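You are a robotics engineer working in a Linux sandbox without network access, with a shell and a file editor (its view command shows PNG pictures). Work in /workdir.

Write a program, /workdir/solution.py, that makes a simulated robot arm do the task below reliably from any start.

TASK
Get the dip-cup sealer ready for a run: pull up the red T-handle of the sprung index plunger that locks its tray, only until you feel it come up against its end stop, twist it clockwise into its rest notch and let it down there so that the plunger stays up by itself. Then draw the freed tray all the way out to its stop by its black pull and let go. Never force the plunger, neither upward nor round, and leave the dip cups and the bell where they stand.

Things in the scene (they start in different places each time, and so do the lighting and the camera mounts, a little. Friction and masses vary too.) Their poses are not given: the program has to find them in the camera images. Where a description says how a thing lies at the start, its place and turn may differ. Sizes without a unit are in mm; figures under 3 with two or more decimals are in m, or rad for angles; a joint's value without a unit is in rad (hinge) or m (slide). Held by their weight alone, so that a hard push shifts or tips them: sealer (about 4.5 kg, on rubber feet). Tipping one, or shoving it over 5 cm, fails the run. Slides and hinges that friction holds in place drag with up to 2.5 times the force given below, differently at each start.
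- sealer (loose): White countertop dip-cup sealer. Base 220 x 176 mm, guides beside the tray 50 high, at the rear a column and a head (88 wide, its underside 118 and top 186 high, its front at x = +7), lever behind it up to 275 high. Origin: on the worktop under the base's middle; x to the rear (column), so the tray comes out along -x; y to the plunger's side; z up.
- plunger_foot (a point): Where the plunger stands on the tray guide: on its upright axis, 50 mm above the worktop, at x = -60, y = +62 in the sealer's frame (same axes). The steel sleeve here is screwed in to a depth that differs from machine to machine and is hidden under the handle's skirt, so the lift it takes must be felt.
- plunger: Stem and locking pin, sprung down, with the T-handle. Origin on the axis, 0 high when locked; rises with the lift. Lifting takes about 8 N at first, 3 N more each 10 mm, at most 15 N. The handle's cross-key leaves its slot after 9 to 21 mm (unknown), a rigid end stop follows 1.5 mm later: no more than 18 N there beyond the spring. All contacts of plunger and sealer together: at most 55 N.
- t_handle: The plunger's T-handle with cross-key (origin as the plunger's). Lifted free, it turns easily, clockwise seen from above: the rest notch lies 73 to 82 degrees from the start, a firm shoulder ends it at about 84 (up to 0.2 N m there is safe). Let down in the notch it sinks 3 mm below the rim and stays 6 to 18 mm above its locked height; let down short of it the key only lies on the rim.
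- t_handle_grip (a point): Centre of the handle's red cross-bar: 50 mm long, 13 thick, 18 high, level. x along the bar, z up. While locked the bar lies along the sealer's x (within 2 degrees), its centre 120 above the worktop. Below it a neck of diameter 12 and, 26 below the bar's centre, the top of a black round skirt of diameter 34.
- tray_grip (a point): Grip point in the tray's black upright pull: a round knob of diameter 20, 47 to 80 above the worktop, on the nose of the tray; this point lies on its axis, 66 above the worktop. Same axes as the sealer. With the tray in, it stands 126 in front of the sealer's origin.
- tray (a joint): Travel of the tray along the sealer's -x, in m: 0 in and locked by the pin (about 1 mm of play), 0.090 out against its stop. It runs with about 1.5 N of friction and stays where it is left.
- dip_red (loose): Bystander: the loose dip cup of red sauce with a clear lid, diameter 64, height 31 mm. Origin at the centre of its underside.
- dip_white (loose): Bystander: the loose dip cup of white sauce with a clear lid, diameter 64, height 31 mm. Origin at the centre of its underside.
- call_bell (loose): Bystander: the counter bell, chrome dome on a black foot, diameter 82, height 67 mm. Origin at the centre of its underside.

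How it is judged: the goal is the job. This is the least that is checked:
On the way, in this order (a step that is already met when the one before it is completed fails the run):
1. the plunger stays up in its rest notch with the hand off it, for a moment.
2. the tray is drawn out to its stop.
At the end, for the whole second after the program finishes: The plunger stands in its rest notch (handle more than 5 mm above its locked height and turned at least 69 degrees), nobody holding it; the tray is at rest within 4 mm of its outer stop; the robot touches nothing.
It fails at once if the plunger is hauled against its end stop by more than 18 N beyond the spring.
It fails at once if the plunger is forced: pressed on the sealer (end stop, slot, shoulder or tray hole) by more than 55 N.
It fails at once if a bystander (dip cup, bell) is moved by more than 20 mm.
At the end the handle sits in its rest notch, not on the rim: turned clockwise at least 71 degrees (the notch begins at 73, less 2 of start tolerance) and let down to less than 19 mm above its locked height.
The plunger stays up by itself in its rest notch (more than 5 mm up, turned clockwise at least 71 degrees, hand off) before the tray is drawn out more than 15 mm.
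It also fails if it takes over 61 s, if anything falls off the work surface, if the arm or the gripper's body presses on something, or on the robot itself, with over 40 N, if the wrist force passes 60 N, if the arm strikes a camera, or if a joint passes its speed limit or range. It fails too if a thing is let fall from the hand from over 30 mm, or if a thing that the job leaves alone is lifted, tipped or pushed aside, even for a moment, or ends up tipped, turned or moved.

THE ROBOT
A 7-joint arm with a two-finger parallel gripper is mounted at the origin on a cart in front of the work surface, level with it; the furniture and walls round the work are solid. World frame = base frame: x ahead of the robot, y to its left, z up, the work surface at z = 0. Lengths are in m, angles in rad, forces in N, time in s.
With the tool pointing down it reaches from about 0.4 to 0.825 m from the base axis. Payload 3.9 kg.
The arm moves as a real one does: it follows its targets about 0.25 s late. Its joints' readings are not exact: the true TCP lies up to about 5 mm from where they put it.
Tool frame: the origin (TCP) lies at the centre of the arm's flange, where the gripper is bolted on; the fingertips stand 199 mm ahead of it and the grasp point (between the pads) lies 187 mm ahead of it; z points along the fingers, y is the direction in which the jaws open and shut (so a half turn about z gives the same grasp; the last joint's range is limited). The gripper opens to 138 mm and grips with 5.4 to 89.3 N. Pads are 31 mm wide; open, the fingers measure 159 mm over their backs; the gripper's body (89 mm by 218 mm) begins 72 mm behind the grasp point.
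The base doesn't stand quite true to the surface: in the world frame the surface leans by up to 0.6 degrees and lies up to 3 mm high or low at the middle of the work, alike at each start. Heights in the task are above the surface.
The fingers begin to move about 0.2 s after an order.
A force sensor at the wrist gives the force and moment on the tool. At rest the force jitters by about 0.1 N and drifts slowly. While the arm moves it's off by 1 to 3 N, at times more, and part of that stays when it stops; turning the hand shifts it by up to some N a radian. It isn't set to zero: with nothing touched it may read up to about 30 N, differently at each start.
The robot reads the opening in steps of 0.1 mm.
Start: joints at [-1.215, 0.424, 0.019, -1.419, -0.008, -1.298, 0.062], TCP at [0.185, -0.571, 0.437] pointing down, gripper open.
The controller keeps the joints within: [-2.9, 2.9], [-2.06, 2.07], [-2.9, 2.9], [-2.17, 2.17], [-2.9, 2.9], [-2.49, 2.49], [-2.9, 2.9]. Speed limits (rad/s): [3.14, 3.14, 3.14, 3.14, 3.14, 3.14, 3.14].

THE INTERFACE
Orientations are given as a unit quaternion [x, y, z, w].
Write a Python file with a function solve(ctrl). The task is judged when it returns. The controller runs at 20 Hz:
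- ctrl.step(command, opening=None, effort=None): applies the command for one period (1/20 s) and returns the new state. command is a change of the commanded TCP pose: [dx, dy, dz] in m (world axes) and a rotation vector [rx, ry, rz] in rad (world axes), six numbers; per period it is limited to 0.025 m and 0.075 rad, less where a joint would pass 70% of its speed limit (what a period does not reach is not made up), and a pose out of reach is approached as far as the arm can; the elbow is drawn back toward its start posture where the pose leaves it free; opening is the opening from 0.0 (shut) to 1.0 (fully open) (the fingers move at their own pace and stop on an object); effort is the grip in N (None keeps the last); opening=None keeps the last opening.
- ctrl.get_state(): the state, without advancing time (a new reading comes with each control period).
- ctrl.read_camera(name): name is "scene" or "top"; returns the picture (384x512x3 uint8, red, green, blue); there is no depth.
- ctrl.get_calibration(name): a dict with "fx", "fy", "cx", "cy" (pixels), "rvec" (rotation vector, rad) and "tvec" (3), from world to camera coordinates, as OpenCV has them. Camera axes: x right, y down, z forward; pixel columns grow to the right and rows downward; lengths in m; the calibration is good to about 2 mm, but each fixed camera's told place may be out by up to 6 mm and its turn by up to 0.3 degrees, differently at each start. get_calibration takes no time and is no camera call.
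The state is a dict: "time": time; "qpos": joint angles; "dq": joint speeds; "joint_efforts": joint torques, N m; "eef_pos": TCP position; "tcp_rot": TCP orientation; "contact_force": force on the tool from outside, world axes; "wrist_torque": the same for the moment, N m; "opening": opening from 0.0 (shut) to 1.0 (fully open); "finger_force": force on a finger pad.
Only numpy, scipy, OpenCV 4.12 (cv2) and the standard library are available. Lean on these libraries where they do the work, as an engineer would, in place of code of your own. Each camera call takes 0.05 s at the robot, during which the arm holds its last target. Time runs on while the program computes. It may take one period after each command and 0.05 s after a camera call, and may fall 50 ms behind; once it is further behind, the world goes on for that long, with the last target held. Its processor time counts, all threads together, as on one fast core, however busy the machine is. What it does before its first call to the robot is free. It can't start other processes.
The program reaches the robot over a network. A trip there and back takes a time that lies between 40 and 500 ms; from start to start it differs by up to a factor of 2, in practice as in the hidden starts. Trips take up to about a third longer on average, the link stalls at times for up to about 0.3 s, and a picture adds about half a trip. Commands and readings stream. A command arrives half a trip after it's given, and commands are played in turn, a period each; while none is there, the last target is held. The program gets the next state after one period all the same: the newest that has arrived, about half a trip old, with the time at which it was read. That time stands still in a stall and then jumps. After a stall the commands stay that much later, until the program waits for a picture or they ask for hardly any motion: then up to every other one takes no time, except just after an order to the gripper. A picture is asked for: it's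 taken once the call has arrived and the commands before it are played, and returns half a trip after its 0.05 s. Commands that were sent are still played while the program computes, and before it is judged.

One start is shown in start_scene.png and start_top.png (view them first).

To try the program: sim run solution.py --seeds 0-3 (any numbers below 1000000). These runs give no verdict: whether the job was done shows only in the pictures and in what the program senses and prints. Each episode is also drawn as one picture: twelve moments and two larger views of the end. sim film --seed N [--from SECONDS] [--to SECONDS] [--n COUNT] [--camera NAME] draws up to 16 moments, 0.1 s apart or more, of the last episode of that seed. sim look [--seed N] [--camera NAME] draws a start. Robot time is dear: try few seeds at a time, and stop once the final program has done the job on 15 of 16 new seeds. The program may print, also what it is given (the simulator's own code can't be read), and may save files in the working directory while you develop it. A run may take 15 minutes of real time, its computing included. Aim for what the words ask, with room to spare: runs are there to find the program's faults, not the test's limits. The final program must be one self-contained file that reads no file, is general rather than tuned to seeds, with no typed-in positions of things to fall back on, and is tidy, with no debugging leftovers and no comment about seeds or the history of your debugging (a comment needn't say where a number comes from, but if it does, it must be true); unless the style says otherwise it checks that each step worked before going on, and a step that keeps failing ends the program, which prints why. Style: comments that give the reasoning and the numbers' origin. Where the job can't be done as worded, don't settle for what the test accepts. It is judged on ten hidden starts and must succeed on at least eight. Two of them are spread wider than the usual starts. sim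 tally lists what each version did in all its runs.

View /workdir/start_scene.png

View /workdir/start_top.png

```bash
cd /workdir; ls -la; sim --help; sim run --help; sim look --help; sim film --help; nproc; python3 -c "import cv2,scipy,numpy;print(cv2.__version__,scipy.__version__,numpy.__version__)"
```

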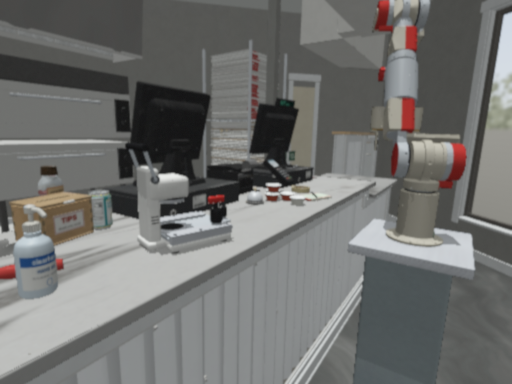

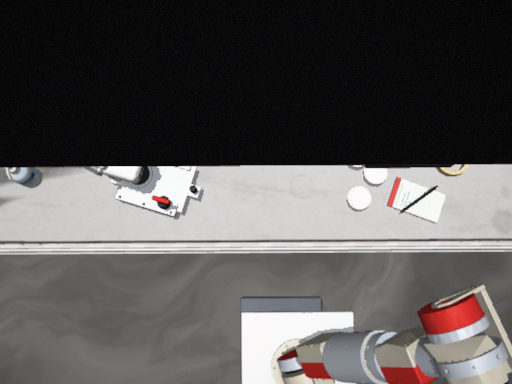

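```text
total 472
drwxr-xr-x  3 agent agent   4096 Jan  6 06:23 .
drwxr-xr-x 23 root  root    4096 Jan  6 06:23 ..
drwxr-xr-x  2 agent agent   4096 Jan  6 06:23 pics
-rw-r--r--  1 agent agent 201250 Jan  1  1970 start_scene.png
-rw-r--r--  1 agent agent 265267 Jan  1  1970 start_top.png
usage: sim [-h] {run,look,film,tally} ...

positional arguments:
  {run,look,film,tally}

options:
  -h, --help            show this help message and exit
usage: sim run [-h] [--seeds SEEDS] [--film] program

positional arguments:
  program

options:
  -h, --help     show this help message and exit
  --seeds SEEDS
  --film
usage: sim look [-h] [--seed SEED] [--camera CAMERA]

options:
  -h, --help       show this help message and exit
  --seed SEED
  --camera CAMERA
usage: sim film [-h] [--seed SEED] [--from START] [--to STOP] [--n N]
                [--camera CAMERA]

options:
  -h, --help       show this help message and exit
  --seed SEED
  --from START
  --to STOP
  --n N
  --camera CAMERA
4
4.12.0 1.16.1 2.3.5
```

```bash
cd /workdir; mkdir -p data; cat > grab.py <<'E'
import numpy as np, cv2, pickle, time, os
def solve(ctrl):
    s=ctrl.get_state()
    d={'s':s}
    for n in ('scene','top'):
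        d[n]=ctrl.read_camera(n); d[n+'_cal']=ctrl.get_calibration(n)
    d['top2']=ctrl.read_camera('top')
    k=len(os.listdir('data'))
    pickle.dump(d,open(f'data/{k}.pkl','wb'))
    print(k,s,d['scene_cal'],d['top_cal'],ctrl.get_state()['time'])
E
time sim run grab.py --seeds 0-1; ls data pics
```

```text
seed 0: ran (1.94 s)
  peaks (forces smoothed over 0.04 s; joint_speed as a share of its limit): {'wrist_N': 2.95, 'joint_speed': 0.01}
  printed:
    1 {'time': 0.0, 'qpos': array([-1.22028997,  0.43337292,  0.02565564, -1.42750671, -0.00401281,
           -1.29474781,  0.06270102]), 'dq': array([-0.00214081, -0.03478587, -0.00599466,  0.02481697, -0.00294497,
            0.02698483,  0.00184559]), 'joint_efforts': array([  0.21401402, -28.14812938,  -1.36659896,  12.07434121,
            -0.75127682,  -0.2314795 ,   0.06328217]), 'eef_pos': array([ 0.18585231, -0.57101   ,  0.42827016]), 'tcp_rot': array([ 0.80844161, -0.58852516, -0.0040045 , -0.00665253]), 'contact_force': array([  7.15203386,  13.69398292, -22.93408908]), 'wrist_torque': array([ 0.4464083, -0.0256898,  0.1214722]), 'finger_force': 0.0, 'opening': 1.0000436109899693} {'fx': 311.747590038656, 'fy': 311.747590038656, 'cx': 253.58533940112147, 'cy': 194.06521757745932, 'rvec': array([ 0.56571307, -2.12715617,  1.72157336]), 'tvec': array([0.46706994, 0.10662772, 0.95723474])} {'fx': 477.85209513154047, 'fy': 477.85209513154047, 'cx': 247.83022978040663, 'cy': 191.01797000271597, 'rvec': array([ 2.12286874, -2.11920644,  0.18700905]), 'tvec': array([0.15186384, 0.51186492, 1.31351802])} 0.5917
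seed 1: ran (1.78 s)
  peaks (forces smoothed over 0.04 s; joint_speed as a share of its limit): {'wrist_N': 2.95, 'joint_speed': 0.01}
  printed:
    0 {'time': 0.0, 'qpos': array([-1.22028262,  0.43337965,  0.0256454 , -1.42751401, -0.00401074,
           -1.29472839,  0.06268651]), 'dq': array([-0.00175475, -0.03380542, -0.00095781,  0.02710086, -0.00261358,
            0.02498089,  0.00260194]), 'joint_efforts': array([  0.22148297, -28.09255325,  -1.33988148,  12.14049839,
            -0.7017703 ,  -0.21013437,   0.062412  ]), 'eef_pos': array([ 0.18585284, -0.57101142,  0.42826355]), 'tcp_rot': array([ 0.80844514, -0.58852036, -0.00400279, -0.00665024]), 'contact_force': array([  2.02483202, -13.09211007,  -5.9148697 ]), 'wrist_torque': array([ 0.03220513, -0.01948349,  0.03323454]), 'finger_force': 0.0, 'opening': 1.0000436109899693} {'fx': 311.747590038656, 'fy': 311.747590038656, 'cx': 253.58533940112147, 'cy': 194.06521757745932, 'rvec': array([ 0.61995447, -2.11693928,  1.70988307]), 'tvec': array([0.51467915, 0.11316383, 0.95167636])} {'fx': 477.85209513154047, 'fy': 477.85209513154047, 'cx': 247.83022978040663, 'cy': 191.01797000271597, 'rvec': array([ 2.11465282, -2.15669198,  0.16513036]), 'tvec': array([0.14495939, 0.47551691, 1.32204909])} 0.45
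2 run
data:
0.pkl
1.pkl

pics:

real	0m20.316s
user	0m0.064s
sys	0m0.019s
```

```bash
cd /workdir; mv data/1.pkl data/s0.pkl; mv data/0.pkl data/s1.pkl; cat > grab.py <<'E'
import numpy as np, cv2, pickle, time, os
def solve(ctrl):
    s=ctrl.get_state()
    d={'s':s}
    for n in ('scene','top'):
        d[n]=ctrl.read_camera(n); d[n+'_cal']=ctrl.get_calibration(n)
    d['top2']=ctrl.read_camera('top')
    k=int(abs(d['top_cal']['tvec'][0])*1e7)
    pickle.dump(d,open(f'data/t{k}.pkl','wb'))
    print('KEY',k)
E
sim run grab.py --seeds 2-13 > out.txt; python3 - <<'E'
import re,os
t=open('out.txt').read()
for s,k in re.findall(r'seed (\d+):.*?KEY (\d+)',t,re.S): os.rename(f'data/t{k}.pkl',f'data/s{s}.pkl')
import pickle,cv2,numpy as np
D=[pickle.load(open(f'data/s{i}.pkl','rb')) for i in range(14)]
for n in('top','scene'):
    ims=[d[n][110:290] if n=='top' else d[n][120:300] for d in D]
    cv2.imwrite(f'pics/all_{n}.png',np.vstack([np.hstack(ims[i:i+2]) for i in range(0,14,2)])[:,:,::-1])
    for d in D[:4]:
        c=d[n+'_cal'];R=cv2.Rodrigues(c['rvec'])[0];print(n,-R.T@c['tvec'],R[2])
print(np.abs(D[0]['top'].astype(int)-D[0]['top2']).mean())
E
```

View /workdir/pics/all_top.png

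View /workdir/pics/all_scene.png

```text
top [0.26216484 0.14112188 1.38627275] [ 0.1832152   0.00853914 -0.98303574]
top [0.26189703 0.13043232 1.38178895] [ 0.15903554  0.00377757 -0.98726563]
top [0.24845311 0.12290109 1.41078961] [ 0.17840767  0.01294076 -0.98387156]
top [0.26365277 0.12247616 1.4055569 ] [ 0.16597693  0.01311207 -0.98604246]
scene [-0.06800653  1.02306467  0.30746696] [ 0.50102082 -0.84108068 -0.2038662 ]
scene [-0.05180997  1.04144891  0.3099814 ] [ 0.52443049 -0.82481455 -0.21131403]
scene [-0.07258688  1.02276272  0.31610445] [ 0.51285293 -0.83087306 -0.21594403]
scene [-0.06299247  1.03443788  0.32027713] [ 0.51778528 -0.83111807 -0.20283284]
1.526029798719618
```

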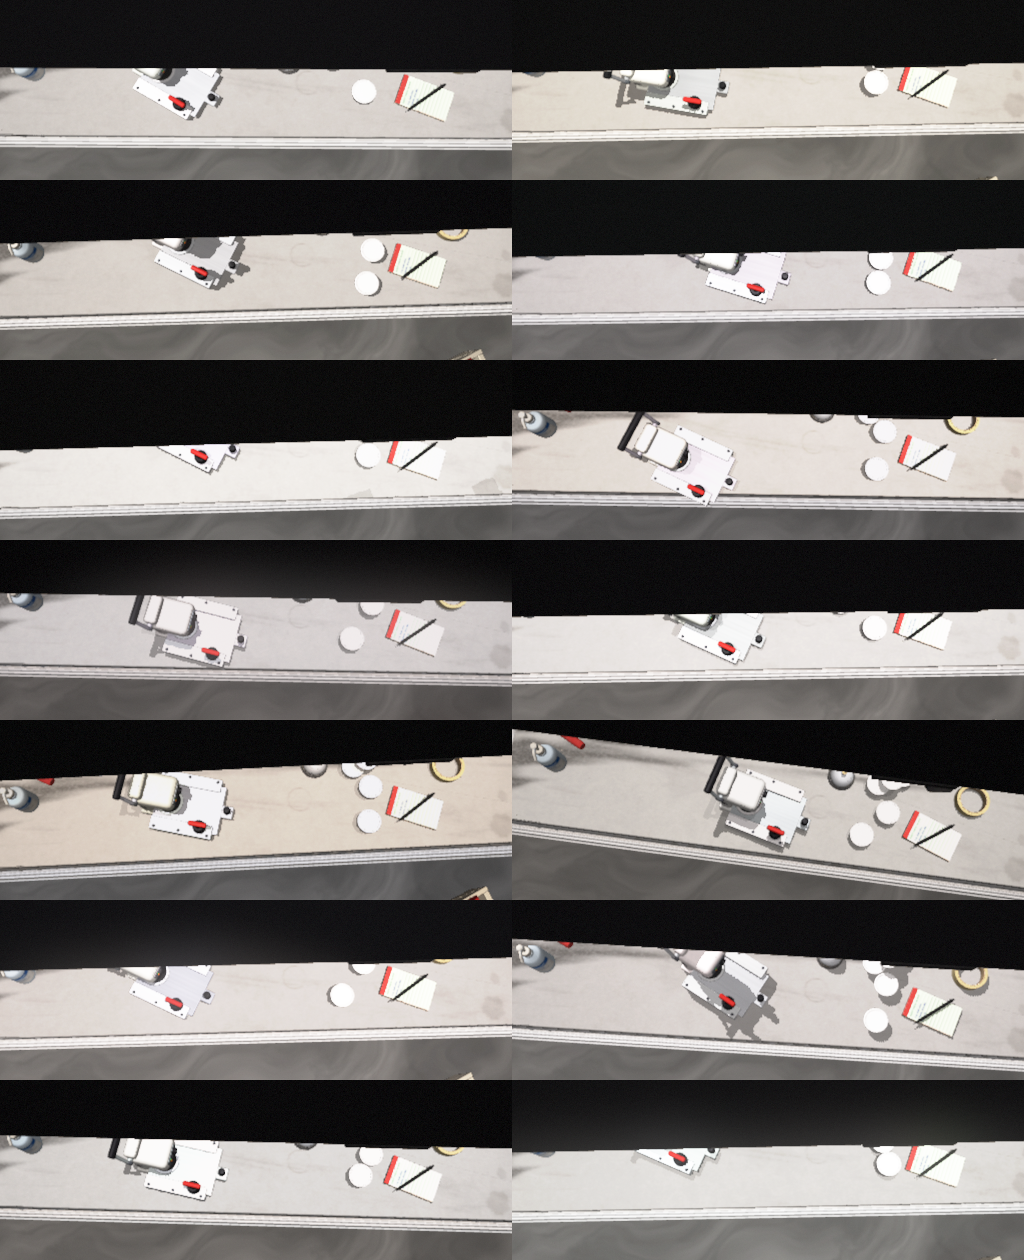

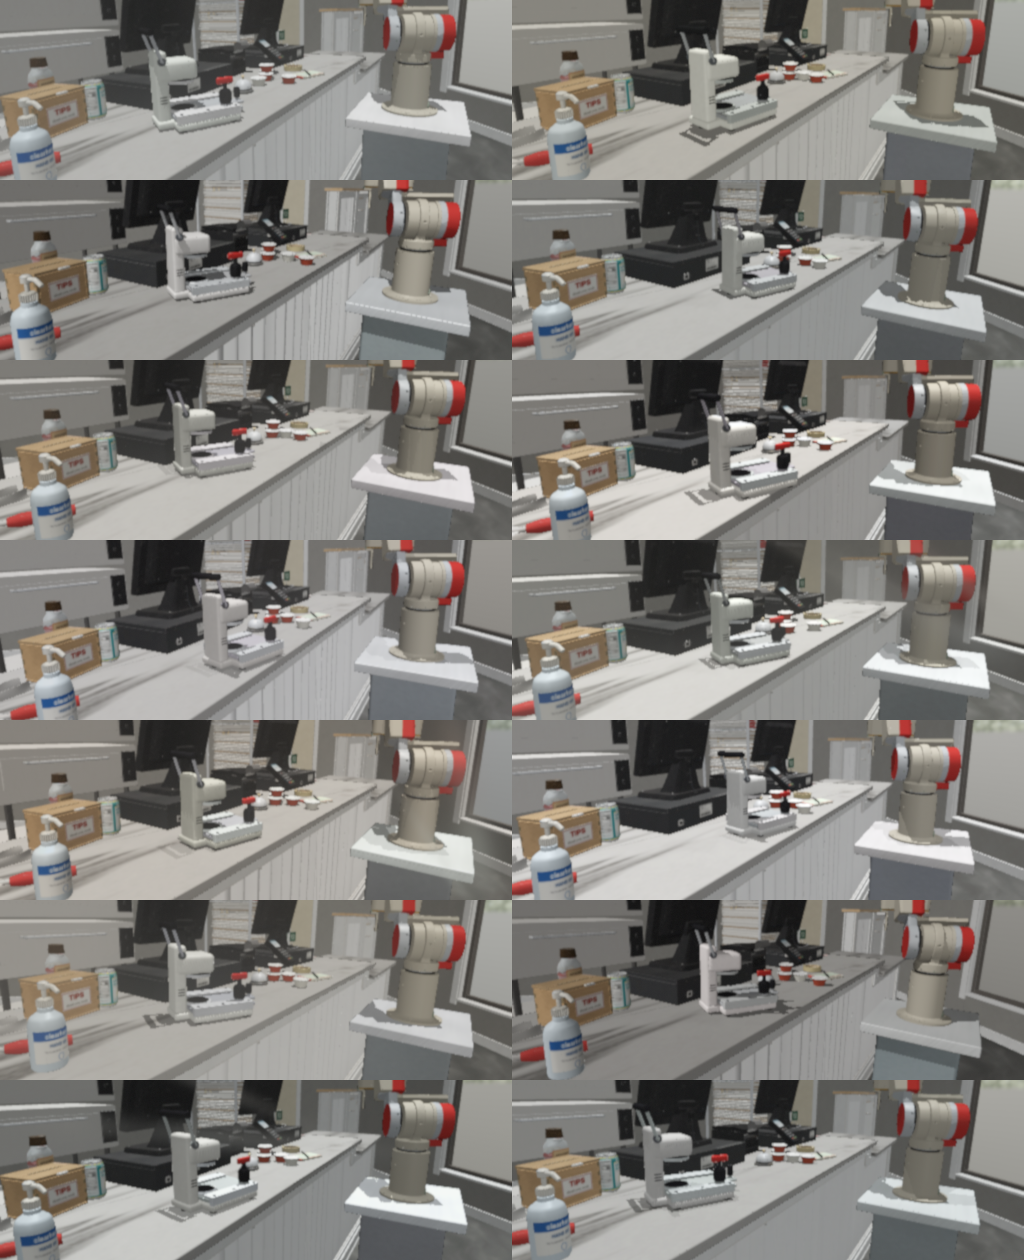

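```bash
cd /workdir; cat > util.py <<'E'
import pickle,cv2,numpy as np
def load(i): return pickle.load(open(f'data/s{i}.pkl','rb'))
def proj(c,P):
    R=cv2.Rodrigues(c['rvec'])[0];q=np.atleast_2d(P)@R.T+c['tvec']
    return np.c_[c['fx']*q[:,0]/q[:,2]+c['cx'],c['fy']*q[:,1]/q[:,2]+c['cy']]
def back(c,uv,z):
    R=cv2.Rodrigues(c['rvec'])[0];o=-R.T@c['tvec'];d=R.T@np.array([(uv[0]-c['cx'])/c['fx'],(uv[1]-c['cy'])/c['fy'],1])
    return o+d*(z-o[2])/d[2]
E
python3 - <<'E'
from util import *
T=[];S=[]
for i in range(14):
    d=load(i);im=d['top'].astype(int);m=((im[...,0]-np.maximum(im[...,1],im[...,2]))>60).astype(np.uint8)
    m[:,:100]=0;m[:,330:]=0;m[280:]=0
    ys,xs=np.nonzero(m);u=np.array([xs.mean(),ys.mean()]);P=back(d['top_cal'],u,.125)
    w,v=np.linalg.eigh(np.cov(xs,ys));e=back(d['top_cal'],u-v[:,1]*np.sign(v[0,1]),.125)-P
    print(i,P.round(3),np.degrees(np.arctan2(e[1],e[0])).round(1),len(xs))
    x,y=u.astype(int);T.append(cv2.resize(d['top'][y-50:y+25,x-55:x+45],None,fx=5,fy=5,interpolation=cv2.INTER_CUBIC))
    x,y=proj(d['scene_cal'],P)[0].astype(int);S.append(cv2.resize(d['scene'][y-20:y+55,x-70:x+30],None,fx=5,fy=5,interpolation=cv2.INTER_CUBIC))
for n,L in(('t',T),('s',S)):
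    L=[L[i] for i in (0,1,2,4,5,6,9,11,13)]
    cv2.imwrite(f'pics/z{n}.png',np.vstack([np.hstack(L[i:i+3]) for i in (0,3,6)])[:,:,::-1])
E
```

View /workdir/pics/zt.png

View /workdir/pics/zs.png

```text
0 [0.442 0.342 0.125] 58.9 96
1 [0.419 0.318 0.125] 62.2 100
2 [0.46  0.274 0.125] 61.1 86
3 [0.408 0.153 0.125] 72.4 88
4 [0.469 0.261 0.125] 61.7 97
5 [0.355 0.308 0.125] 56.1 93
6 [0.389 0.23  0.125] 76.2 84
7 [0.409 0.208 0.125] 63.5 98
8 [0.435 0.27  0.125] 76.2 92
9 [0.416 0.104 0.125] 74.1 87
10 [0.432 0.324 0.125] 46.6 89
11 [0.44  0.227 0.125] 58.0 98
12 [0.418 0.285 0.125] 77.5 85
13 [0.491 0.37  0.125] 63.4 89
```

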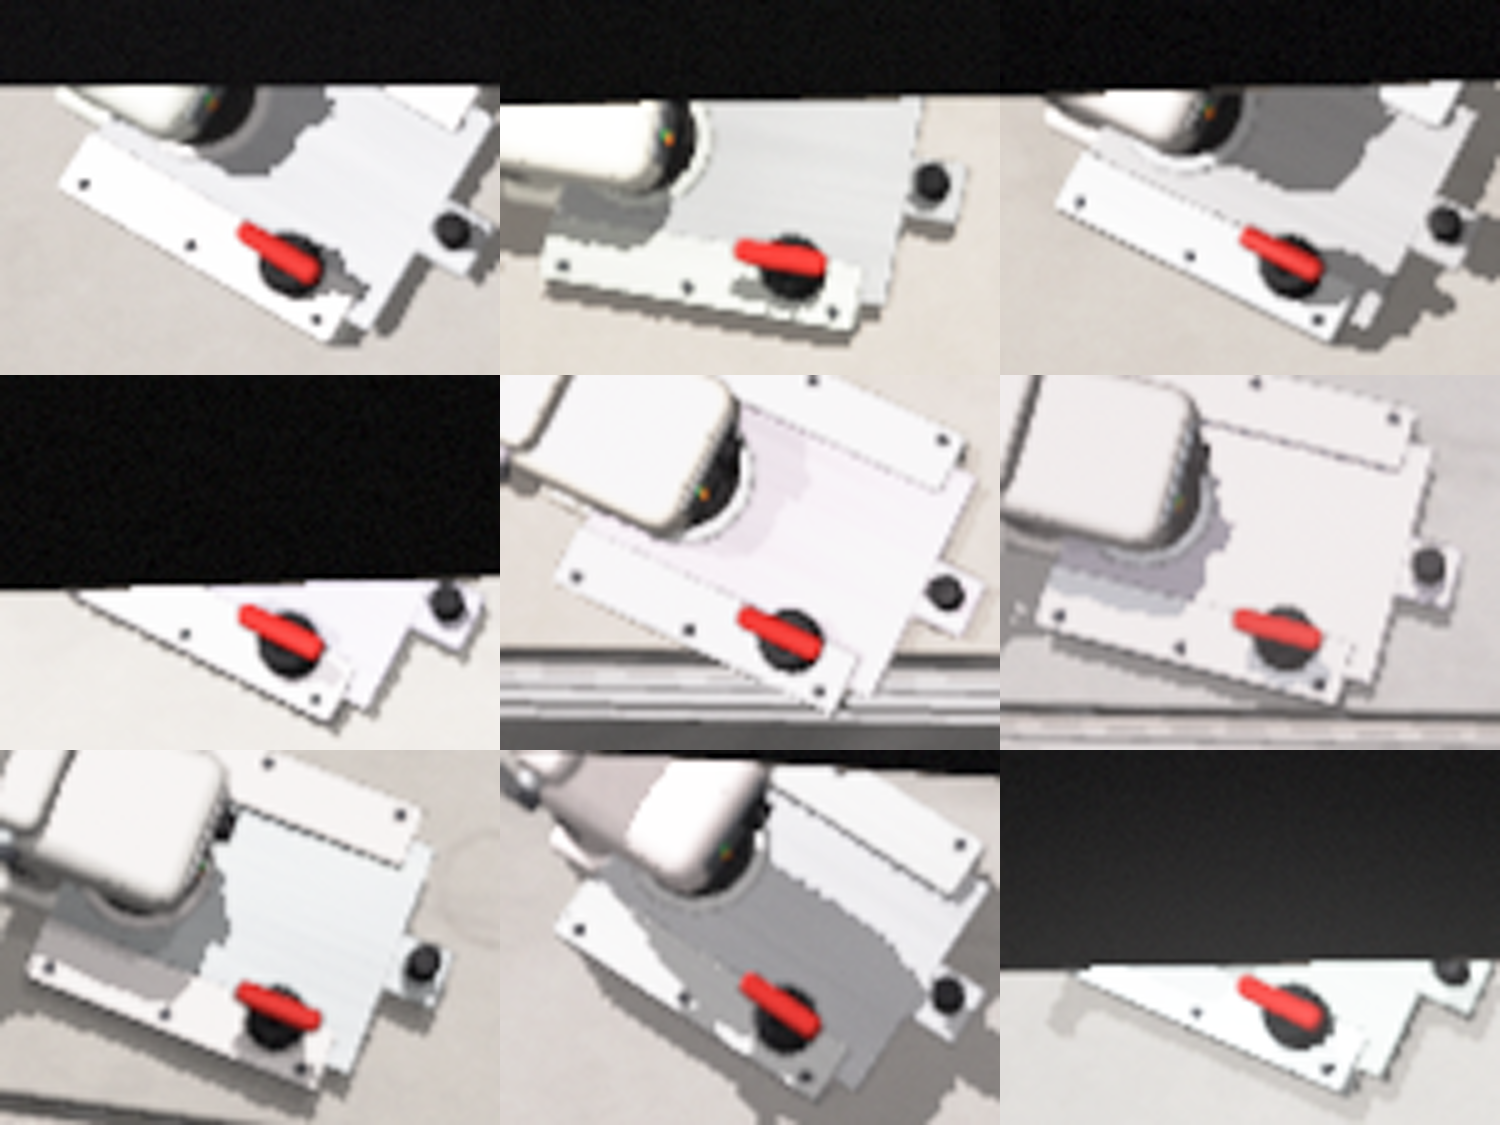

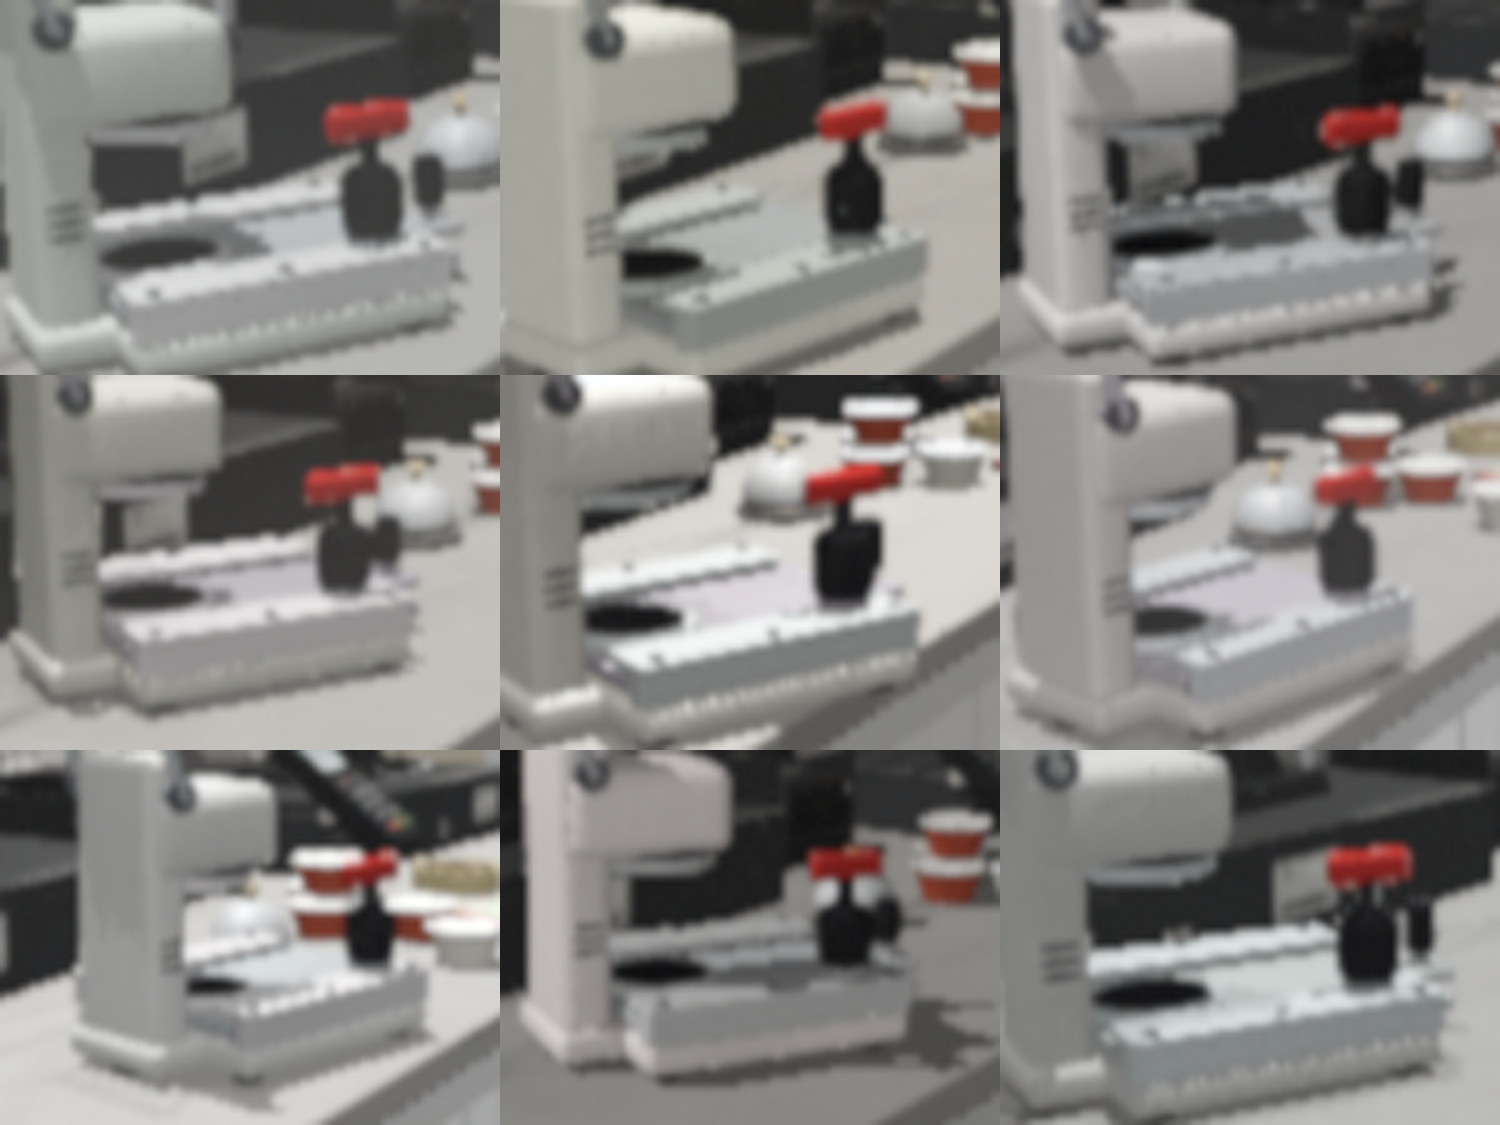

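```bash
cd /workdir; time sim look --seed 20 --camera top; ls -la pics . | head -40
```

```text
picture: /workdir/pics/look_1.png
.:
total 488
drwxr-xr-x  4 agent agent   4096 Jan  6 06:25 .
drwxr-xr-x 23 root  root    4096 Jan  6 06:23 ..
drwxr-xr-x  2 agent agent   4096 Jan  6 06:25 data
-rw-r--r--  1 agent agent    344 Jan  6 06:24 grab.py
-rw-r--r--  1 agent agent   1965 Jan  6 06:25 out.txt
drwxr-xr-x  2 agent agent   4096 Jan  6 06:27 pics
-rw-r--r--  1 agent agent 201250 Jan  1  1970 start_scene.png
-rw-r--r--  1 agent agent 265267 Jan  1  1970 start_top.png
-rw-r--r--  1 agent agent    417 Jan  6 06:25 util.py

pics:
total 6352
drwxr-xr-x 2 agent agent    4096 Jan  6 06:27 .
drwxr-xr-x 4 agent agent    4096 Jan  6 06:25 ..
-rw-r--r-- 1 agent agent 1767634 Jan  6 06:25 all_scene.png
-rw-r--r-- 1 agent agent 1697673 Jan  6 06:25 all_top.png
-rw-r--r-- 1 agent agent  244405 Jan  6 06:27 look_1.png
-rw-r--r-- 1 agent agent 1340261 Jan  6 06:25 zs.png
-rw-r--r-- 1 agent agent 1434048 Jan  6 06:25 zt.png

real	0m6.754s
user	0m0.064s
sys	0m0.015s
```

```bash
cd /workdir; for s in $(seq 20 79); do f=$(sim look --seed $s --camera top | awk '{print $2}'); mv $f data/look$s.png; done; python3 - <<'E'
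import cv2,numpy as np
L=[cv2.imread(f'data/look{s}.png')[120:270,80:330] for s in range(20,80)]
cv2.imwrite('pics/many.png',np.vstack([np.hstack(L[i:i+6]) for i in range(0,60,6)]))
E
```

View /workdir/pics/many.png

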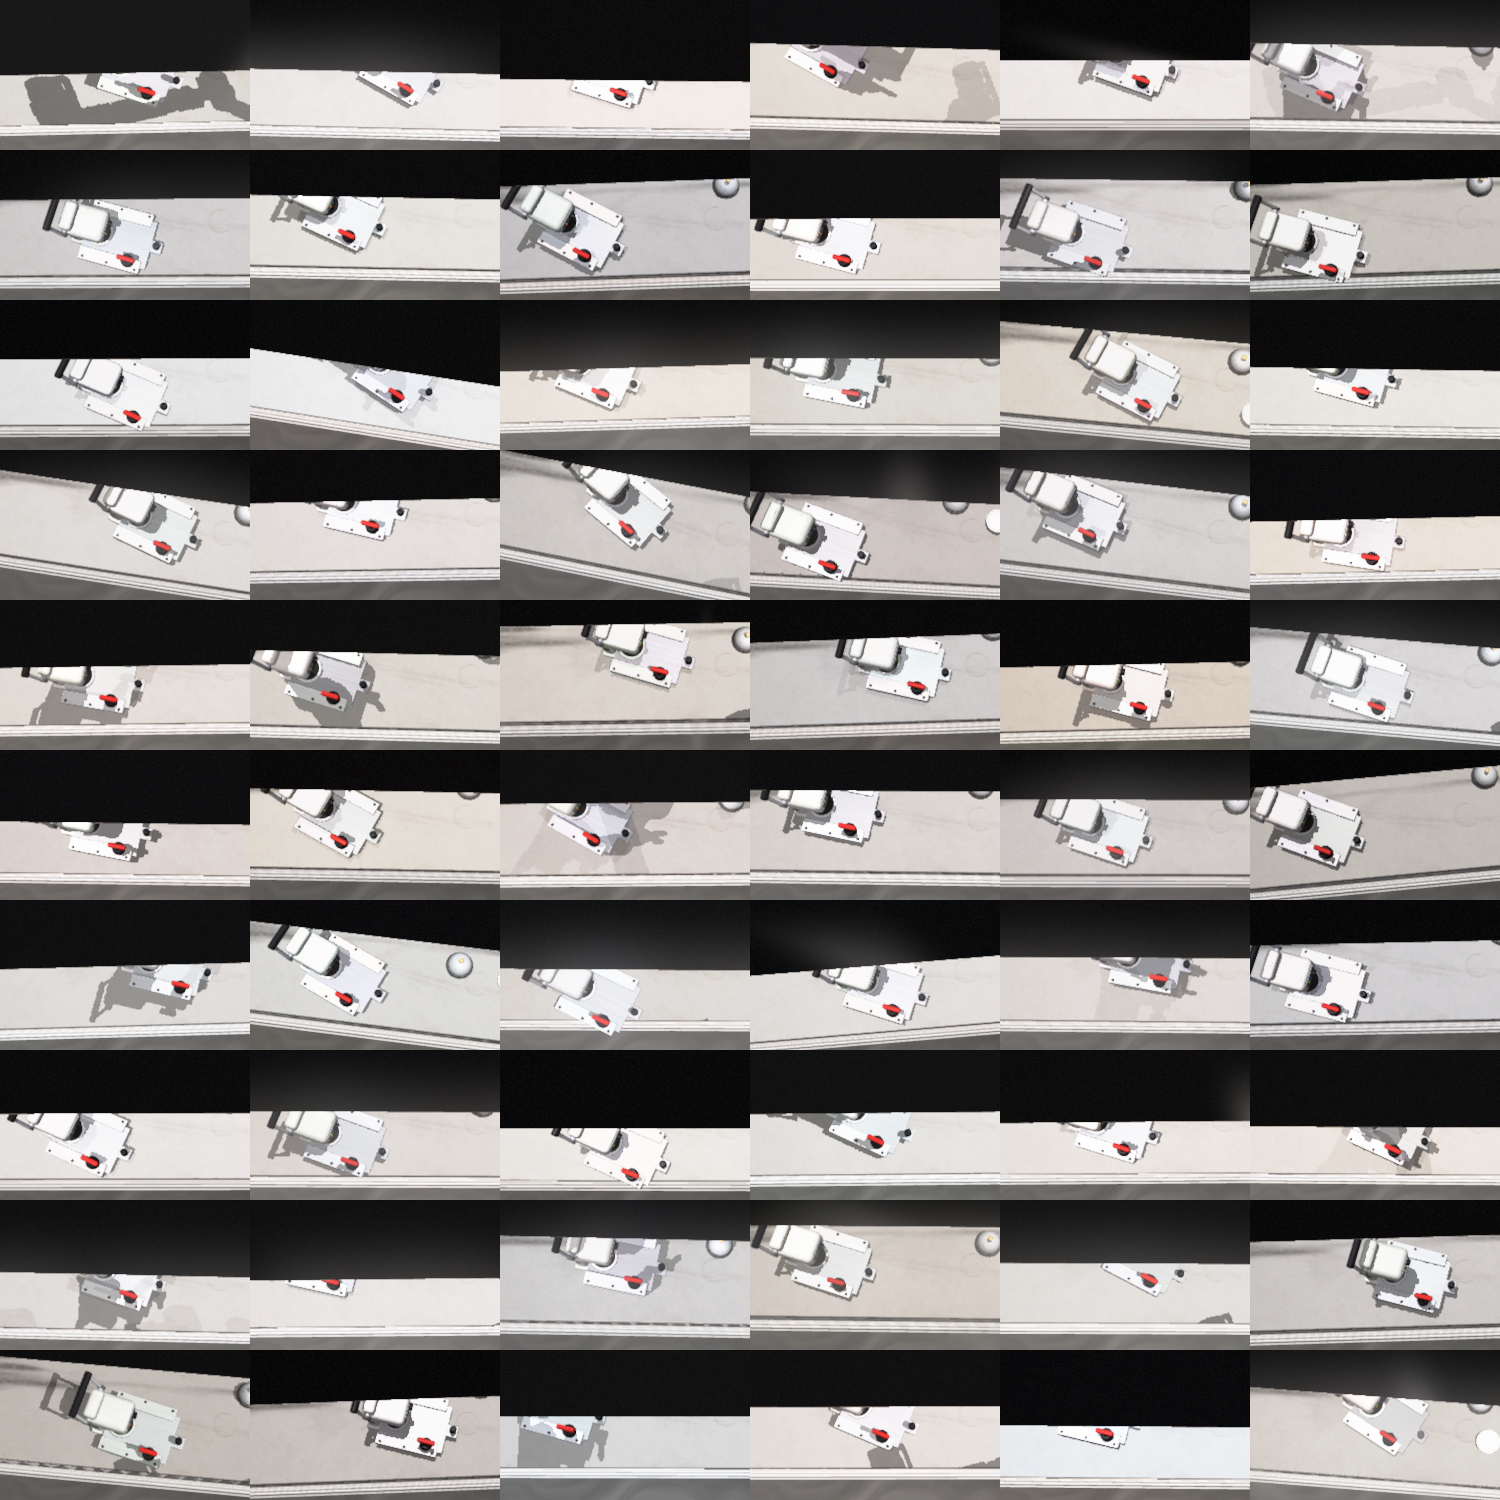

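```bash
cd /workdir; cat > meas.py <<'E'
from util import *
from scipy import ndimage as ni
for i in range(13):
    d=load(i);c=d['top_cal'];im=(d['top'].astype(float)+d['top2'])/2
    red=im[...,0]-np.maximum(im[...,1],im[...,2]);m=(red>60).astype(np.uint8);m[:,:100]=0;m[:,330:]=0;m[280:]=0
    n,l,st,ce=cv2.connectedComponentsWithStats(m);k=1+st[1:,4].argmax()
    mm=cv2.dilate((l==k).astype(np.uint8),np.ones((3,3)))>0
    ys,xs=np.nonzero(mm);w=np.clip(red[mm]/np.percentile(red[l==k],50),0,1)
    P=np.array([back(c,u,.122) for u in zip(xs,ys)])[:,:2];p=w@P/w.sum();ev,v=np.linalg.eigh(np.cov(P.T,aweights=w));e=v[:,1]*np.sign(v[1,1]);yaw=np.arctan2(e[1],e[0])
    g=im.max(2).astype(np.float32);bh=cv2.morphologyEx(g,cv2.MORPH_BLACKHAT,np.ones((5,5)))
    def blob(x,y,z,r,img):
        R=np.array([[e[0],-e[1]],[e[1],e[0]]]);u=proj(c,np.r_[p+R@[x+.06,y-.062],z])[0]
        for it in range(4):
            Y,X=np.mgrid[:384,:512];W=img**2*(np.hypot(X-u[0],Y-u[1])<r+(2 if it==0 else 0));u=np.array([(W*X).sum(),(W*Y).sum()])/W.sum()
        return back(c,u,z)[:2],img[int(u[1]+.5),int(u[0]+.5)]
    bh2=cv2.morphologyEx(g,cv2.MORPH_BLACKHAT,np.ones((13,13)))
    B=[blob(-.09,.075,.05,2,bh),blob(0,.075,.05,2,bh),blob(.07,.075,.05,2,bh),blob(-.126,0,.07,5.5,bh2)]
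    f=B[2][0]-B[0][0];f/=np.linalg.norm(f);R=np.array([[f[0],-f[1]],[f[1],f[0]]])
    print(i,np.degrees([yaw,np.arctan2(f[1],f[0])]).round(1),(np.sqrt(ev*12)*1e3).round(1),[(((b-p)@R*1e3+[-60,62]).round(1).tolist(),int(s)) for b,s in B])
E
python3 meas.py
```

```text
0 [58.3 60.2] [13.6 48.2] [([-82.7, 80.6], 148), ([0.9, 80.1], 147), ([72.2, 80.6], 140), ([-128.1, 0.9], 166)]
1 [78.6 79.6] [14.1 47.6] [([-98.6, 79.9], 89), ([0.9, 80.7], 151), ([72.3, 79.9], 144), ([-126.1, 4.1], 182)]
2 [61. 62.] [13.7 47.6] [([-83.7, 80.2], 146), ([0.0, 80.2], 146), ([72.3, 80.2], 140), ([-129.0, 1.0], 157)]
3 [71.8 71.9] [13.6 47. ] [([-83.1, 80.3], 134), ([-0.2, 80.2], 132), ([71.3, 80.3], 130), ([-126.2, 2.3], 135)]
4 [61.5 60.3] [13.9 47.4] [([-99.4, 77.3], 126), ([-0.4, 81.9], 136), ([70.6, 77.3], 2), ([-125.9, 1.0], 186)]
5 [65.5 65.8] [13.4 47.5] [([-82.8, 80.5], 138), ([-0.4, 80.4], 140), ([71.8, 80.5], 149), ([-126.2, 1.9], 165)]
6 [76.4 76.6] [13.6 48. ] [([-83.2, 80.5], 112), ([-0.8, 80.7], 120), ([71.4, 80.5], 125), ([-127.8, 2.5], 147)]
7 [63.6 65.4] [13.8 47.3] [([-97.5, 78.5], 63), ([0.5, 79.4], 129), ([72.3, 78.5], 144), ([-126.9, 3.0], 154)]
8 [75.9 76.5] [13.9 47.5] [([-99.4, 79.4], 103), ([0.3, 79.6], 142), ([72.1, 79.4], 159), ([-128.1, 2.8], 168)]
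9 [74.2 75.5] [13.5 46.5] [([-83.4, 80.7], 119), ([-0.0, 80.4], 125), ([71.4, 80.7], 125), ([-126.2, 3.6], 150)]
10 [64.3 63.2] [13.5 48.4] [([-81.9, 80.6], 132), ([0.8, 80.4], 131), ([72.3, 80.6], 126), ([-125.4, 2.2], 150)]
11 [58.7 60.7] [13.9 48. ] [([-83.9, 81.0], 107), ([-1.9, 81.8], 118), ([70.3, 81.0], 130), ([-127.3, 2.0], 192)]
12 [77.7 77.6] [13.5 47.2] [([-97.6, 81.8], 101), ([-0.1, 81.7], 110), ([72.3, 81.8], 150), ([-125.5, 1.7], 173)]
```

```bash
cd /workdir; cat > percep.py <<'E'
import cv2
import numpy as np
from scipy.optimize import least_squares
from scipy.spatial.transform import Rotation

MM = 1e-3
HANDLE = np.array([-60, 62, 120]) * MM
BAR_LENGTH, BAR_WIDTH = 50 * MM, 13 * MM
PULL = np.array([-126, 0, 66]) * MM
SCREWS = np.array([[x, y, 50] for y in (79.5, -79.5) for x in (-83, 0, 72)]) * MM

class Failure(Exception):
    pass

def heading(yaw):
    return Rotation.from_rotvec([0, 0, yaw])

class Camera:
    def __init__(self, calibration):
        c = calibration
        self.focal = np.array([c["fx"], c["fy"]])
        self.centre = np.array([c["cx"], c["cy"]])
        self.rot = Rotation.from_rotvec(np.array(c["rvec"], float).ravel()).as_matrix()
        self.place = -self.rot.T @ np.ravel(c["tvec"])

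    def project(self, points):
        seen = (points - self.place) @ self.rot.T
        return seen[..., :2] / seen[..., 2:] * self.focal + self.centre

    def at_height(self, pixels, height):
        rays = np.c_[(pixels - self.centre) / self.focal, np.ones(len(pixels))] @ self.rot
        return self.place + rays * (height - self.place[2]) / rays[:, 2:]

def red_bars(picture, camera):
    """Centre and direction (up to a half turn) of each red patch of the cross-bar's size."""
    redness = picture[..., 0] - picture[..., 1:].max(axis=2)
    count, labels, stats, _ = cv2.connectedComponentsWithStats((redness > 50).astype(np.uint8))
    for label in range(1, count):
        if not 25 <= stats[label, cv2.CC_STAT_AREA] <= 200:
            continue
        patch = labels == label
        rows, cols = np.nonzero(cv2.dilate(patch.astype(np.uint8), np.ones((3, 3))))
        cover = np.clip(redness[rows, cols] / np.median(redness[patch]), 0, 1)
        points = camera.at_height(np.c_[cols, rows], HANDLE[2])
        spread, axes = np.linalg.eigh(np.cov(points[:, :2].T, aweights=cover))
        width, length = np.sqrt(12 * spread)
        if 0.6 < length / BAR_LENGTH < 1.2 and 0.5 < width / BAR_WIDTH < 1.4:
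            yield np.average(points, axis=0, weights=cover), np.arctan2(axes[1, 1], axes[0, 1])

def dark_spots(picture, size):
    """Pixel positions of round spots under `size` pixels across that are darker than all round them."""
    value = picture.max(axis=2)
    # Closing along a line in each of four directions: a spot is filled in by all, an edge or a groove is not.
    line = np.zeros((size, size), np.uint8)
    line[size // 2] = 1
    diagonal = np.eye(size, dtype=np.uint8)
    filled = [cv2.morphologyEx(value, cv2.MORPH_CLOSE, np.ascontiguousarray(k))
              for k in (line, line.T, diagonal, diagonal[::-1])]
    depth = np.min(filled, axis=0) - value
    return depth

def spot_near(depth, pixel, reach, radius):
    """Centre of the deepest spot within `reach` pixels, or None."""
    pad = int(np.ceil(reach + radius)) + 1
    col, row = np.round(pixel).astype(int)
    if not (pad <= col < depth.shape[1] - pad and pad <= row < depth.shape[0] - pad):
        return None
    window = depth[row - pad:row + pad + 1, col - pad:col + pad + 1]
    grid = np.dstack(np.meshgrid(np.arange(-pad, pad + 1) + col, np.arange(-pad, pad + 1) + row))
    near = np.linalg.norm(grid - pixel, axis=2) <= reach
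    smooth = cv2.GaussianBlur(window, (0, 0), radius / 3) * near
    if smooth.max() < 20:
        return None
    peak = grid.reshape(-1, 2)[smooth.argmax()]
    weight = np.maximum(window - 0.25 * smooth.max(), 0) * (np.linalg.norm(grid - peak, axis=2) <= radius)
    return np.tensordot(weight, grid, 2) / weight.sum()
E
cat > meas.py <<'E'
from util import *
from percep import *
for i in range(14):
    d=load(i);cam=Camera(d['top_cal']);im=((d['top'].astype(float)+d['top2'])/2).astype(np.float32)
    bars=list(red_bars(im,cam));p,yaw=bars[0];yaw%=np.pi
    D=dark_spots(im,7);D2=dark_spots(im,15)
    W=heading(yaw).apply(np.r_[SCREWS,[PULL]]-HANDLE)+p
    out=[]
    for k,w in enumerate(W):
        u=spot_near(D if k<6 else D2,cam.project(w),3,2 if k<6 else 6)
        out.append(np.full(3,np.nan) if u is None else cam.at_height(u[None],w[2])[0])
    out=np.array(out);f=out[2]-out[0] if np.isfinite(out[2,0]) else out[1]-out[0];y=np.arctan2(f[1],f[0])
    print(i,len(bars),np.degrees([yaw,y]).round(1),(((out-p)@heading(y).as_matrix()+HANDLE)[:,:2]*1e3).round(1).tolist())
E
python3 meas.py
```

```text
0 2 [58.3 60.1] [[-82.9, 80.8], [0.7, 80.2], [71.7, 80.8], [nan, nan], [nan, nan], [nan, nan], [-128.3, -0.1]]
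1 2 [78.6 78.9] [[-82.5, 81.4], [0.3, 81.6], [71.8, 81.4], [nan, nan], [nan, nan], [nan, nan], [-126.0, 2.8]]
2 2 [61.  61.9] [[-83.8, 80.6], [-0.2, 80.2], [71.9, 80.6], [nan, nan], [nan, nan], [nan, nan], [-127.1, -1.9]]
3 2 [71.8 72. ] [[-83.1, 80.3], [-0.4, 80.4], [71.2, 80.3], [nan, nan], [nan, nan], [nan, nan], [-126.3, 1.4]]
4 3 [61.5 61.6] [[-83.0, 81.0], [-0.3, 81.0], [nan, nan], [nan, nan], [nan, nan], [nan, nan], [-136.0, 3.9]]
5 1 [65.5 65.9] [[-83.0, 80.5], [-0.7, 80.4], [71.5, 80.5], [-84.2, -78.9], [-0.8, -79.1], [70.1, -79.3], [-126.0, 1.7]]
6 1 [76.5 76.6] [[-83.2, 80.4], [-1.0, 80.9], [71.0, 80.4], [-84.4, -79.1], [-0.9, -79.1], [nan, nan], [-128.1, 2.1]]
7 3 [158.6   nan] [[nan, nan], [nan, nan], [nan, nan], [nan, nan], [nan, nan], [nan, nan], [nan, nan]]
8 2 [79.1  nan] [[nan, nan], [nan, nan], [nan, nan], [nan, nan], [nan, nan], [nan, nan], [nan, nan]]
9 3 [74.2 75.2] [[-83.4, 81.1], [0.0, 81.3], [71.3, 81.1], [-82.3, -78.4], [0.1, -78.0], [72.2, -76.6], [-127.9, 2.1]]
10 1 [64.3 63.1] [[-82.5, 80.8], [0.6, 80.4], [71.9, 80.8], [nan, nan], [nan, nan], [nan, nan], [-125.1, 1.8]]
11 5 [80.3  nan] [[nan, nan], [nan, nan], [nan, nan], [nan, nan], [nan, nan], [nan, nan], [nan, nan]]
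12 2 [77.7 78.2] [[-82.7, 80.5], [-0.2, 81.3], [72.2, 80.5], [nan, nan], [nan, nan], [nan, nan], [-125.9, 1.8]]
13 2 [63.  65.6] [[-82.9, 80.6], [-0.0, 80.6], [nan, nan], [nan, nan], [nan, nan], [nan, nan], [nan, nan]]
```

```bash
cd /workdir; python3 - <<'E'
s=open('percep.py').read()
s=s.replace("(79.5, -79.5)","(80, -80)").replace("points = camera.at_height(np.c_[cols, rows], HANDLE[2])","points = camera.at_height(np.c_[cols, rows], BAR_SEEN[2])")
s=s.replace("class Failure","BAR_SEEN = HANDLE + [0, 0, 5 * MM]\nMARKS = np.r_[SCREWS, [PULL]]\n\nclass Failure")
s+='''
def place_marks(pose):
    """World positions of MARKS for poses (..., 3): the plunger's x and y and the sealer's yaw."""
    x, y, yaw = np.moveaxis(np.asarray(pose)[..., None], -2, 0)
    u, v = (MARKS - HANDLE)[:, :2].T
    return np.stack(np.broadcast_arrays(x + u * np.cos(yaw) - v * np.sin(yaw),
                                        y + u * np.sin(yaw) + v * np.cos(yaw), MARKS[:, 2]), axis=-1)

def fit_sealer(picture, camera):
    screws, knobs = dark_spots(picture, 7), dark_spots(picture, 15)
    maps = [screws] * len(SCREWS) + [knobs]
    radii = [2] * len(SCREWS) + [6]
    votes = [np.minimum(cv2.GaussianBlur(m, (0, 0), r / 2.5), 60) for m, r in ((screws, 2), (knobs, 6))]
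    votes = [votes[0]] * len(SCREWS) + [votes[1]]
    shifts = np.arange(-6, 6.1, 1.5) * MM
    turns = np.radians(np.r_[-8:8.1, 172:188.1])
    trials = np.stack(np.meshgrid(shifts, shifts, turns), axis=-1).reshape(-1, 3)
    best = None
    for centre, direction in red_bars(picture, camera):
        poses = trials + [centre[0], centre[1], direction]
        pixels = camera.project(place_marks(poses))
        score = sum(map_coordinates(v, pixels[:, k, ::-1].T, order=1) for k, v in enumerate(votes))
        if best is None or score.max() > best[0]:
            best = score.max(), poses[score.argmax()], centre, direction
        if DEBUG: print('   cand',centre.round(3),round(score.max()))
    if best is None:
        return None
    _, pose, centre, direction = best
    spots = [spot_near(m, p, 1.5, r) for m, p, r in zip(maps, camera.project(place_marks(pose)), radii)]
    seen = [k for k, spot in enumerate(spots) if spot is not None]
    if len(seen) < 2:
        return None
    def misfit(p):
        marks = camera.project(place_marks(p))
        return np.concatenate([(marks[k] - spots[k]) / (0.1 * radii[k] + 0.05) for k in seen]
                              + [(p[:2] - centre[:2]) / (0.7 * MM), [np.sin(p[2] - direction) / np.radians(1.5)]])
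    fit = least_squares(misfit, pose, loss="cauchy", f_scale=1.5, x_scale=[MM, MM, 0.01])
    if DEBUG: print(seen,fit.fun.round(1))
    return fit.x
DEBUG=False
'''
s=s.replace("from scipy.optimize","from scipy.ndimage import map_coordinates\nfrom scipy.optimize")
open('percep.py','w').write(s)
E
cat > meas.py <<'E'
from util import *
import percep,time
from percep import *
percep.DEBUG=True
for i in range(14):
    d=load(i);cam=Camera(d['top_cal']);im=((d['top'].astype(float)+d['top2'])/2).astype(np.float32)
    t=time.time();p=fit_sealer(im,cam);print('==',i,p[:2].round(4),np.degrees(p[2]).round(1)%360,time.time()-t)
E
python3 meas.py
cat > exp1.txt <<'E'

import pickle
def solve(ctrl):
    L=[]
    s=ctrl.get_state()
    cam=Camera(ctrl.get_calibration('top'))
    x,y,yaw=fit_sealer(ctrl.read_camera('top').astype(np.float32),cam)
    yaw=(yaw+np.pi)%(2*np.pi)-np.pi
    st={'p':s['eef_pos'].copy(),'r':Rotation.from_quat(s['tcp_rot'])}
    def down(a): return heading(a)*Rotation.from_rotvec([np.pi,0,0])
    def step(p=None,r=None,tag='',**k):
        p=st['p'] if p is None else p; r=st['r'] if r is None else r
        s=ctrl.step(np.r_[p-st['p'],(r*st['r'].inv()).as_rotvec()],**k)
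        st['p'],st['r']=np.array(p),r
        L.append(dict(s,cp=st['p'].copy(),cr=r.as_quat(),tag=tag));return s
    def move(p,r,T,tag,lin=False):
        p0,r0=st['p'],st['r'];r=r0 if r is None else r;w=(r*r0.inv()).as_rotvec();n=int(T*20)
        for i in range(1,n+1):
            u=i/n;u=u if lin else u*u*(3-2*u)
            step(p0+(p-p0)*u,Rotation.from_rotvec(w*u)*r0,tag)
    def wait(T,tag,**k):
        for i in range(int(T*20)): s=step(tag=tag,**k)
        return s
    wait(1,'w',opening=.45,effort=6)
    p0=st['p'].copy();a0=np.arctan2(p0[1],p0[0]);r0=np.hypot(*p0[:2]);a1=np.arctan2(y,x);r1=np.hypot(x,y);R0=st['r'];w=(down(yaw)*R0.inv()).as_rotvec()
    for i in range(1,81):
        u=i/80;u=u*u*(3-2*u);a=a0+(a1-a0)*u;r=r0+(r1-r0)*u
        step(np.array([r*np.cos(a),r*np.sin(a),p0[2]+(.52-p0[2])*min(1,2*u)]),Rotation.from_rotvec(w*u)*R0,'fly')
    move(np.array([x,y,.187+.17]),None,1.5,'down')
    wait(2,'settle')
    move(np.array([x,y,.187+.122]),None,1.5,'down2')
    s=wait(1.5,'settle2');f0=s['contact_force']
    s=wait(2.5,'close',opening=0.)
    gap=s['opening']*.138-.013;n=heading(yaw).apply([0,1,0]);df=s['contact_force']-f0
    print(gap,df@n,df,s['finger_force'])
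    move(st['p']+n*np.sign(df@n)*gap/2,None,1,'centre')
    s=wait(1.5,'c2');print(s['opening']*138,s['contact_force']-f0)
    s=wait(1.5,'grip',effort=50.)
    for i in range(400):
        s=step(st['p']+[0,0,.0001],tag='lift')
        if s['contact_force'][2]-f0[2]<-19:break
    wait(2,'hold')
    move(st['p']-[0,0,.004],None,2,'lower',True)
    wait(1.5,'hold2')
    pickle.dump(L,open('data/log.pkl','wb'))
E
cat percep.py exp1.txt > exp1.py; sim run exp1.py --seeds 0
```

```text
   cand [0.442 0.342 0.125] 239
   cand [0.051 0.039 0.125] 6
[0, 1, 2, 6] [ 0.4  0.1  0.7  0.9  0.1 -0.6 -1.2 -0.1  0.1  1.4  1.1]
== 0 [0.4425 0.3433] 60.0 0.11015462875366211
   cand [0.417 0.316 0.125] 231
   cand [0.044 0.047 0.125] 14
[0, 1, 2, 6] [ 0.7 -0.   0.5 -0.3 -0.3 -0.2  0.2 -0.8 -1.   1.5  0.2]
== 1 [0.4166 0.3173] 78.9 0.09341144561767578
   cand [0.46  0.274 0.125] 222
   cand [0.054 0.041 0.125] 10
[0, 1, 2, 6] [-0.2 -0.4  0.3  0.4  0.6  0.1 -0.8  0.9  0.3  0.4  0.6]
== 2 [0.4604 0.2744] 61.9 0.09327006340026855
   cand [0.407 0.153 0.125] 218
   cand [0.048 0.035 0.125] 7
[0, 1, 2, 6] [ 0.3  0.4 -0.  -0.  -0.5 -0.2  0.2 -0.4  0.  -0.2  0.1]
== 3 [0.4075 0.1528] 71.9 0.07761120796203613
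   cand [0.47  0.262 0.125] 140
   cand [0.043 0.043 0.125] 8
   cand [ 0.015 -0.016  0.125] 18
[0, 1, 6] [ 0.5  0.4  0.5 -0.5 -2.  -2.3 -0.3  0.7 -0.2]
== 4 [0.4693 0.2621] 61.2 0.0971827507019043
   cand [0.354 0.307 0.125] 398
[0, 1, 2, 3, 4, 5, 6] [ 0.5  0.8 -0.3  0.2  0.2 -0.2  0.1 -0.4  0.7 -0.2 -0.8 -0.9  0.6 -0.1
 -0.8  0.6  0.1]
== 5 [0.3533 0.3078] 65.7 0.0716700553894043
   cand [0.389 0.23  0.125] 293
[0, 1, 2, 3, 4, 6] [ 0.5  0.7 -0.2 -0.4 -0.3 -0.  -0.3 -0.2  0.4 -0.2 -0.5 -0.8 -0.5 -0.2
 -0. ]
== 6 [0.3887 0.2297] 76.5 0.06961560249328613
   cand [ 0.466 -0.252  0.125] 55
   cand [0.408 0.207 0.125] 229
   cand [0.049 0.037 0.125] 7
[0, 1, 2, 6] [ 0.2  1.   0.2 -0.1 -0.  -0.1  0.3 -0.5  0.4  0.5  0.7]
== 7 [0.4087 0.2077] 64.6 0.09630012512207031
   cand [0.577 0.68  0.125] 43
   cand [0.434 0.27  0.125] 348
[0, 1, 2, 3, 4, 6] [ 0.2  0.1  0.2  1.  -0.1 -0.1  0.2 -0.7  0.4 -0.3 -1.1 -0.5 -0.4  0.7
  0. ]
== 8 [0.4342 0.2708] 75.9 0.08105707168579102
   cand [0.416 0.103 0.125] 329
   cand [0.058 0.044 0.125] 28
   cand [ 0.087 -0.557  0.125] 41
[0, 1, 2, 3, 4, 5, 6] [-0.2  0.1  0.3  0.5 -1.   0.8  0.6 -0.3 -0.1 -0.7  0.6 -2.  -0.8 -0.9
 -0.9  0.   0.8]
== 9 [0.4152 0.1032] 75.5 0.09098458290100098
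   cand [0.431 0.323 0.125] 212
[0, 1, 2, 6] [ 0.5  0.1  0.4  0.6 -0.3 -0.3  0.6 -0.3  0.2  1.8 -0.8]
== 10 [0.4307 0.3245] 63.1 0.07533717155456543
   cand [0.565 0.675 0.125] 39
   cand [0.44  0.227 0.125] 258
   cand [ 0.176 -0.372  0.125] 42
   cand [0.042 0.038 0.125] 9
   cand [ 0.021 -0.018  0.125] 5
[0, 1, 2, 3, 6] [ 0.3  0.5 -1.  -0.4 -0.7 -0.3  1.1 -0.5  0.  -0.4 -1.6 -0.3  1.3]
== 11 [0.4385 0.2264] 60.6 0.10275459289550781
   cand [0.418 0.286 0.125] 239
   cand [0.05  0.046 0.125] 18
[0, 1, 2, 6] [ 0.4  0.5  0.  -0.8  0.3  0.2  0.2 -0.4 -0.1  1.1  0.2]
== 12 [0.418  0.2864] 78.1 0.07934045791625977
   cand [0.491 0.371 0.125] 115
   cand [0.051 0.044 0.125] 7
[0, 1] [ 0.3  0.5  0.5 -0.3  0.2  1.3  1.5]
== 13 [0.4915 0.3715] 65.2 0.07526135444641113
seed 0: ran (40.39 s)
  peaks (forces smoothed over 0.04 s; joint_speed as a share of its limit): {'wrist_N': 23.61, 'joint_speed': 0.19}
  printed:
    1.1600523331880067e-05 5.36403843027335 [-5.31289965  1.52533529  3.79349653] 6.0427310317754745
    13.011600523331879 [-5.39597982  1.54316582  3.86912322]
seed 0 drawn, picture: /workdir/pics/film_15_0.png
1 run
```

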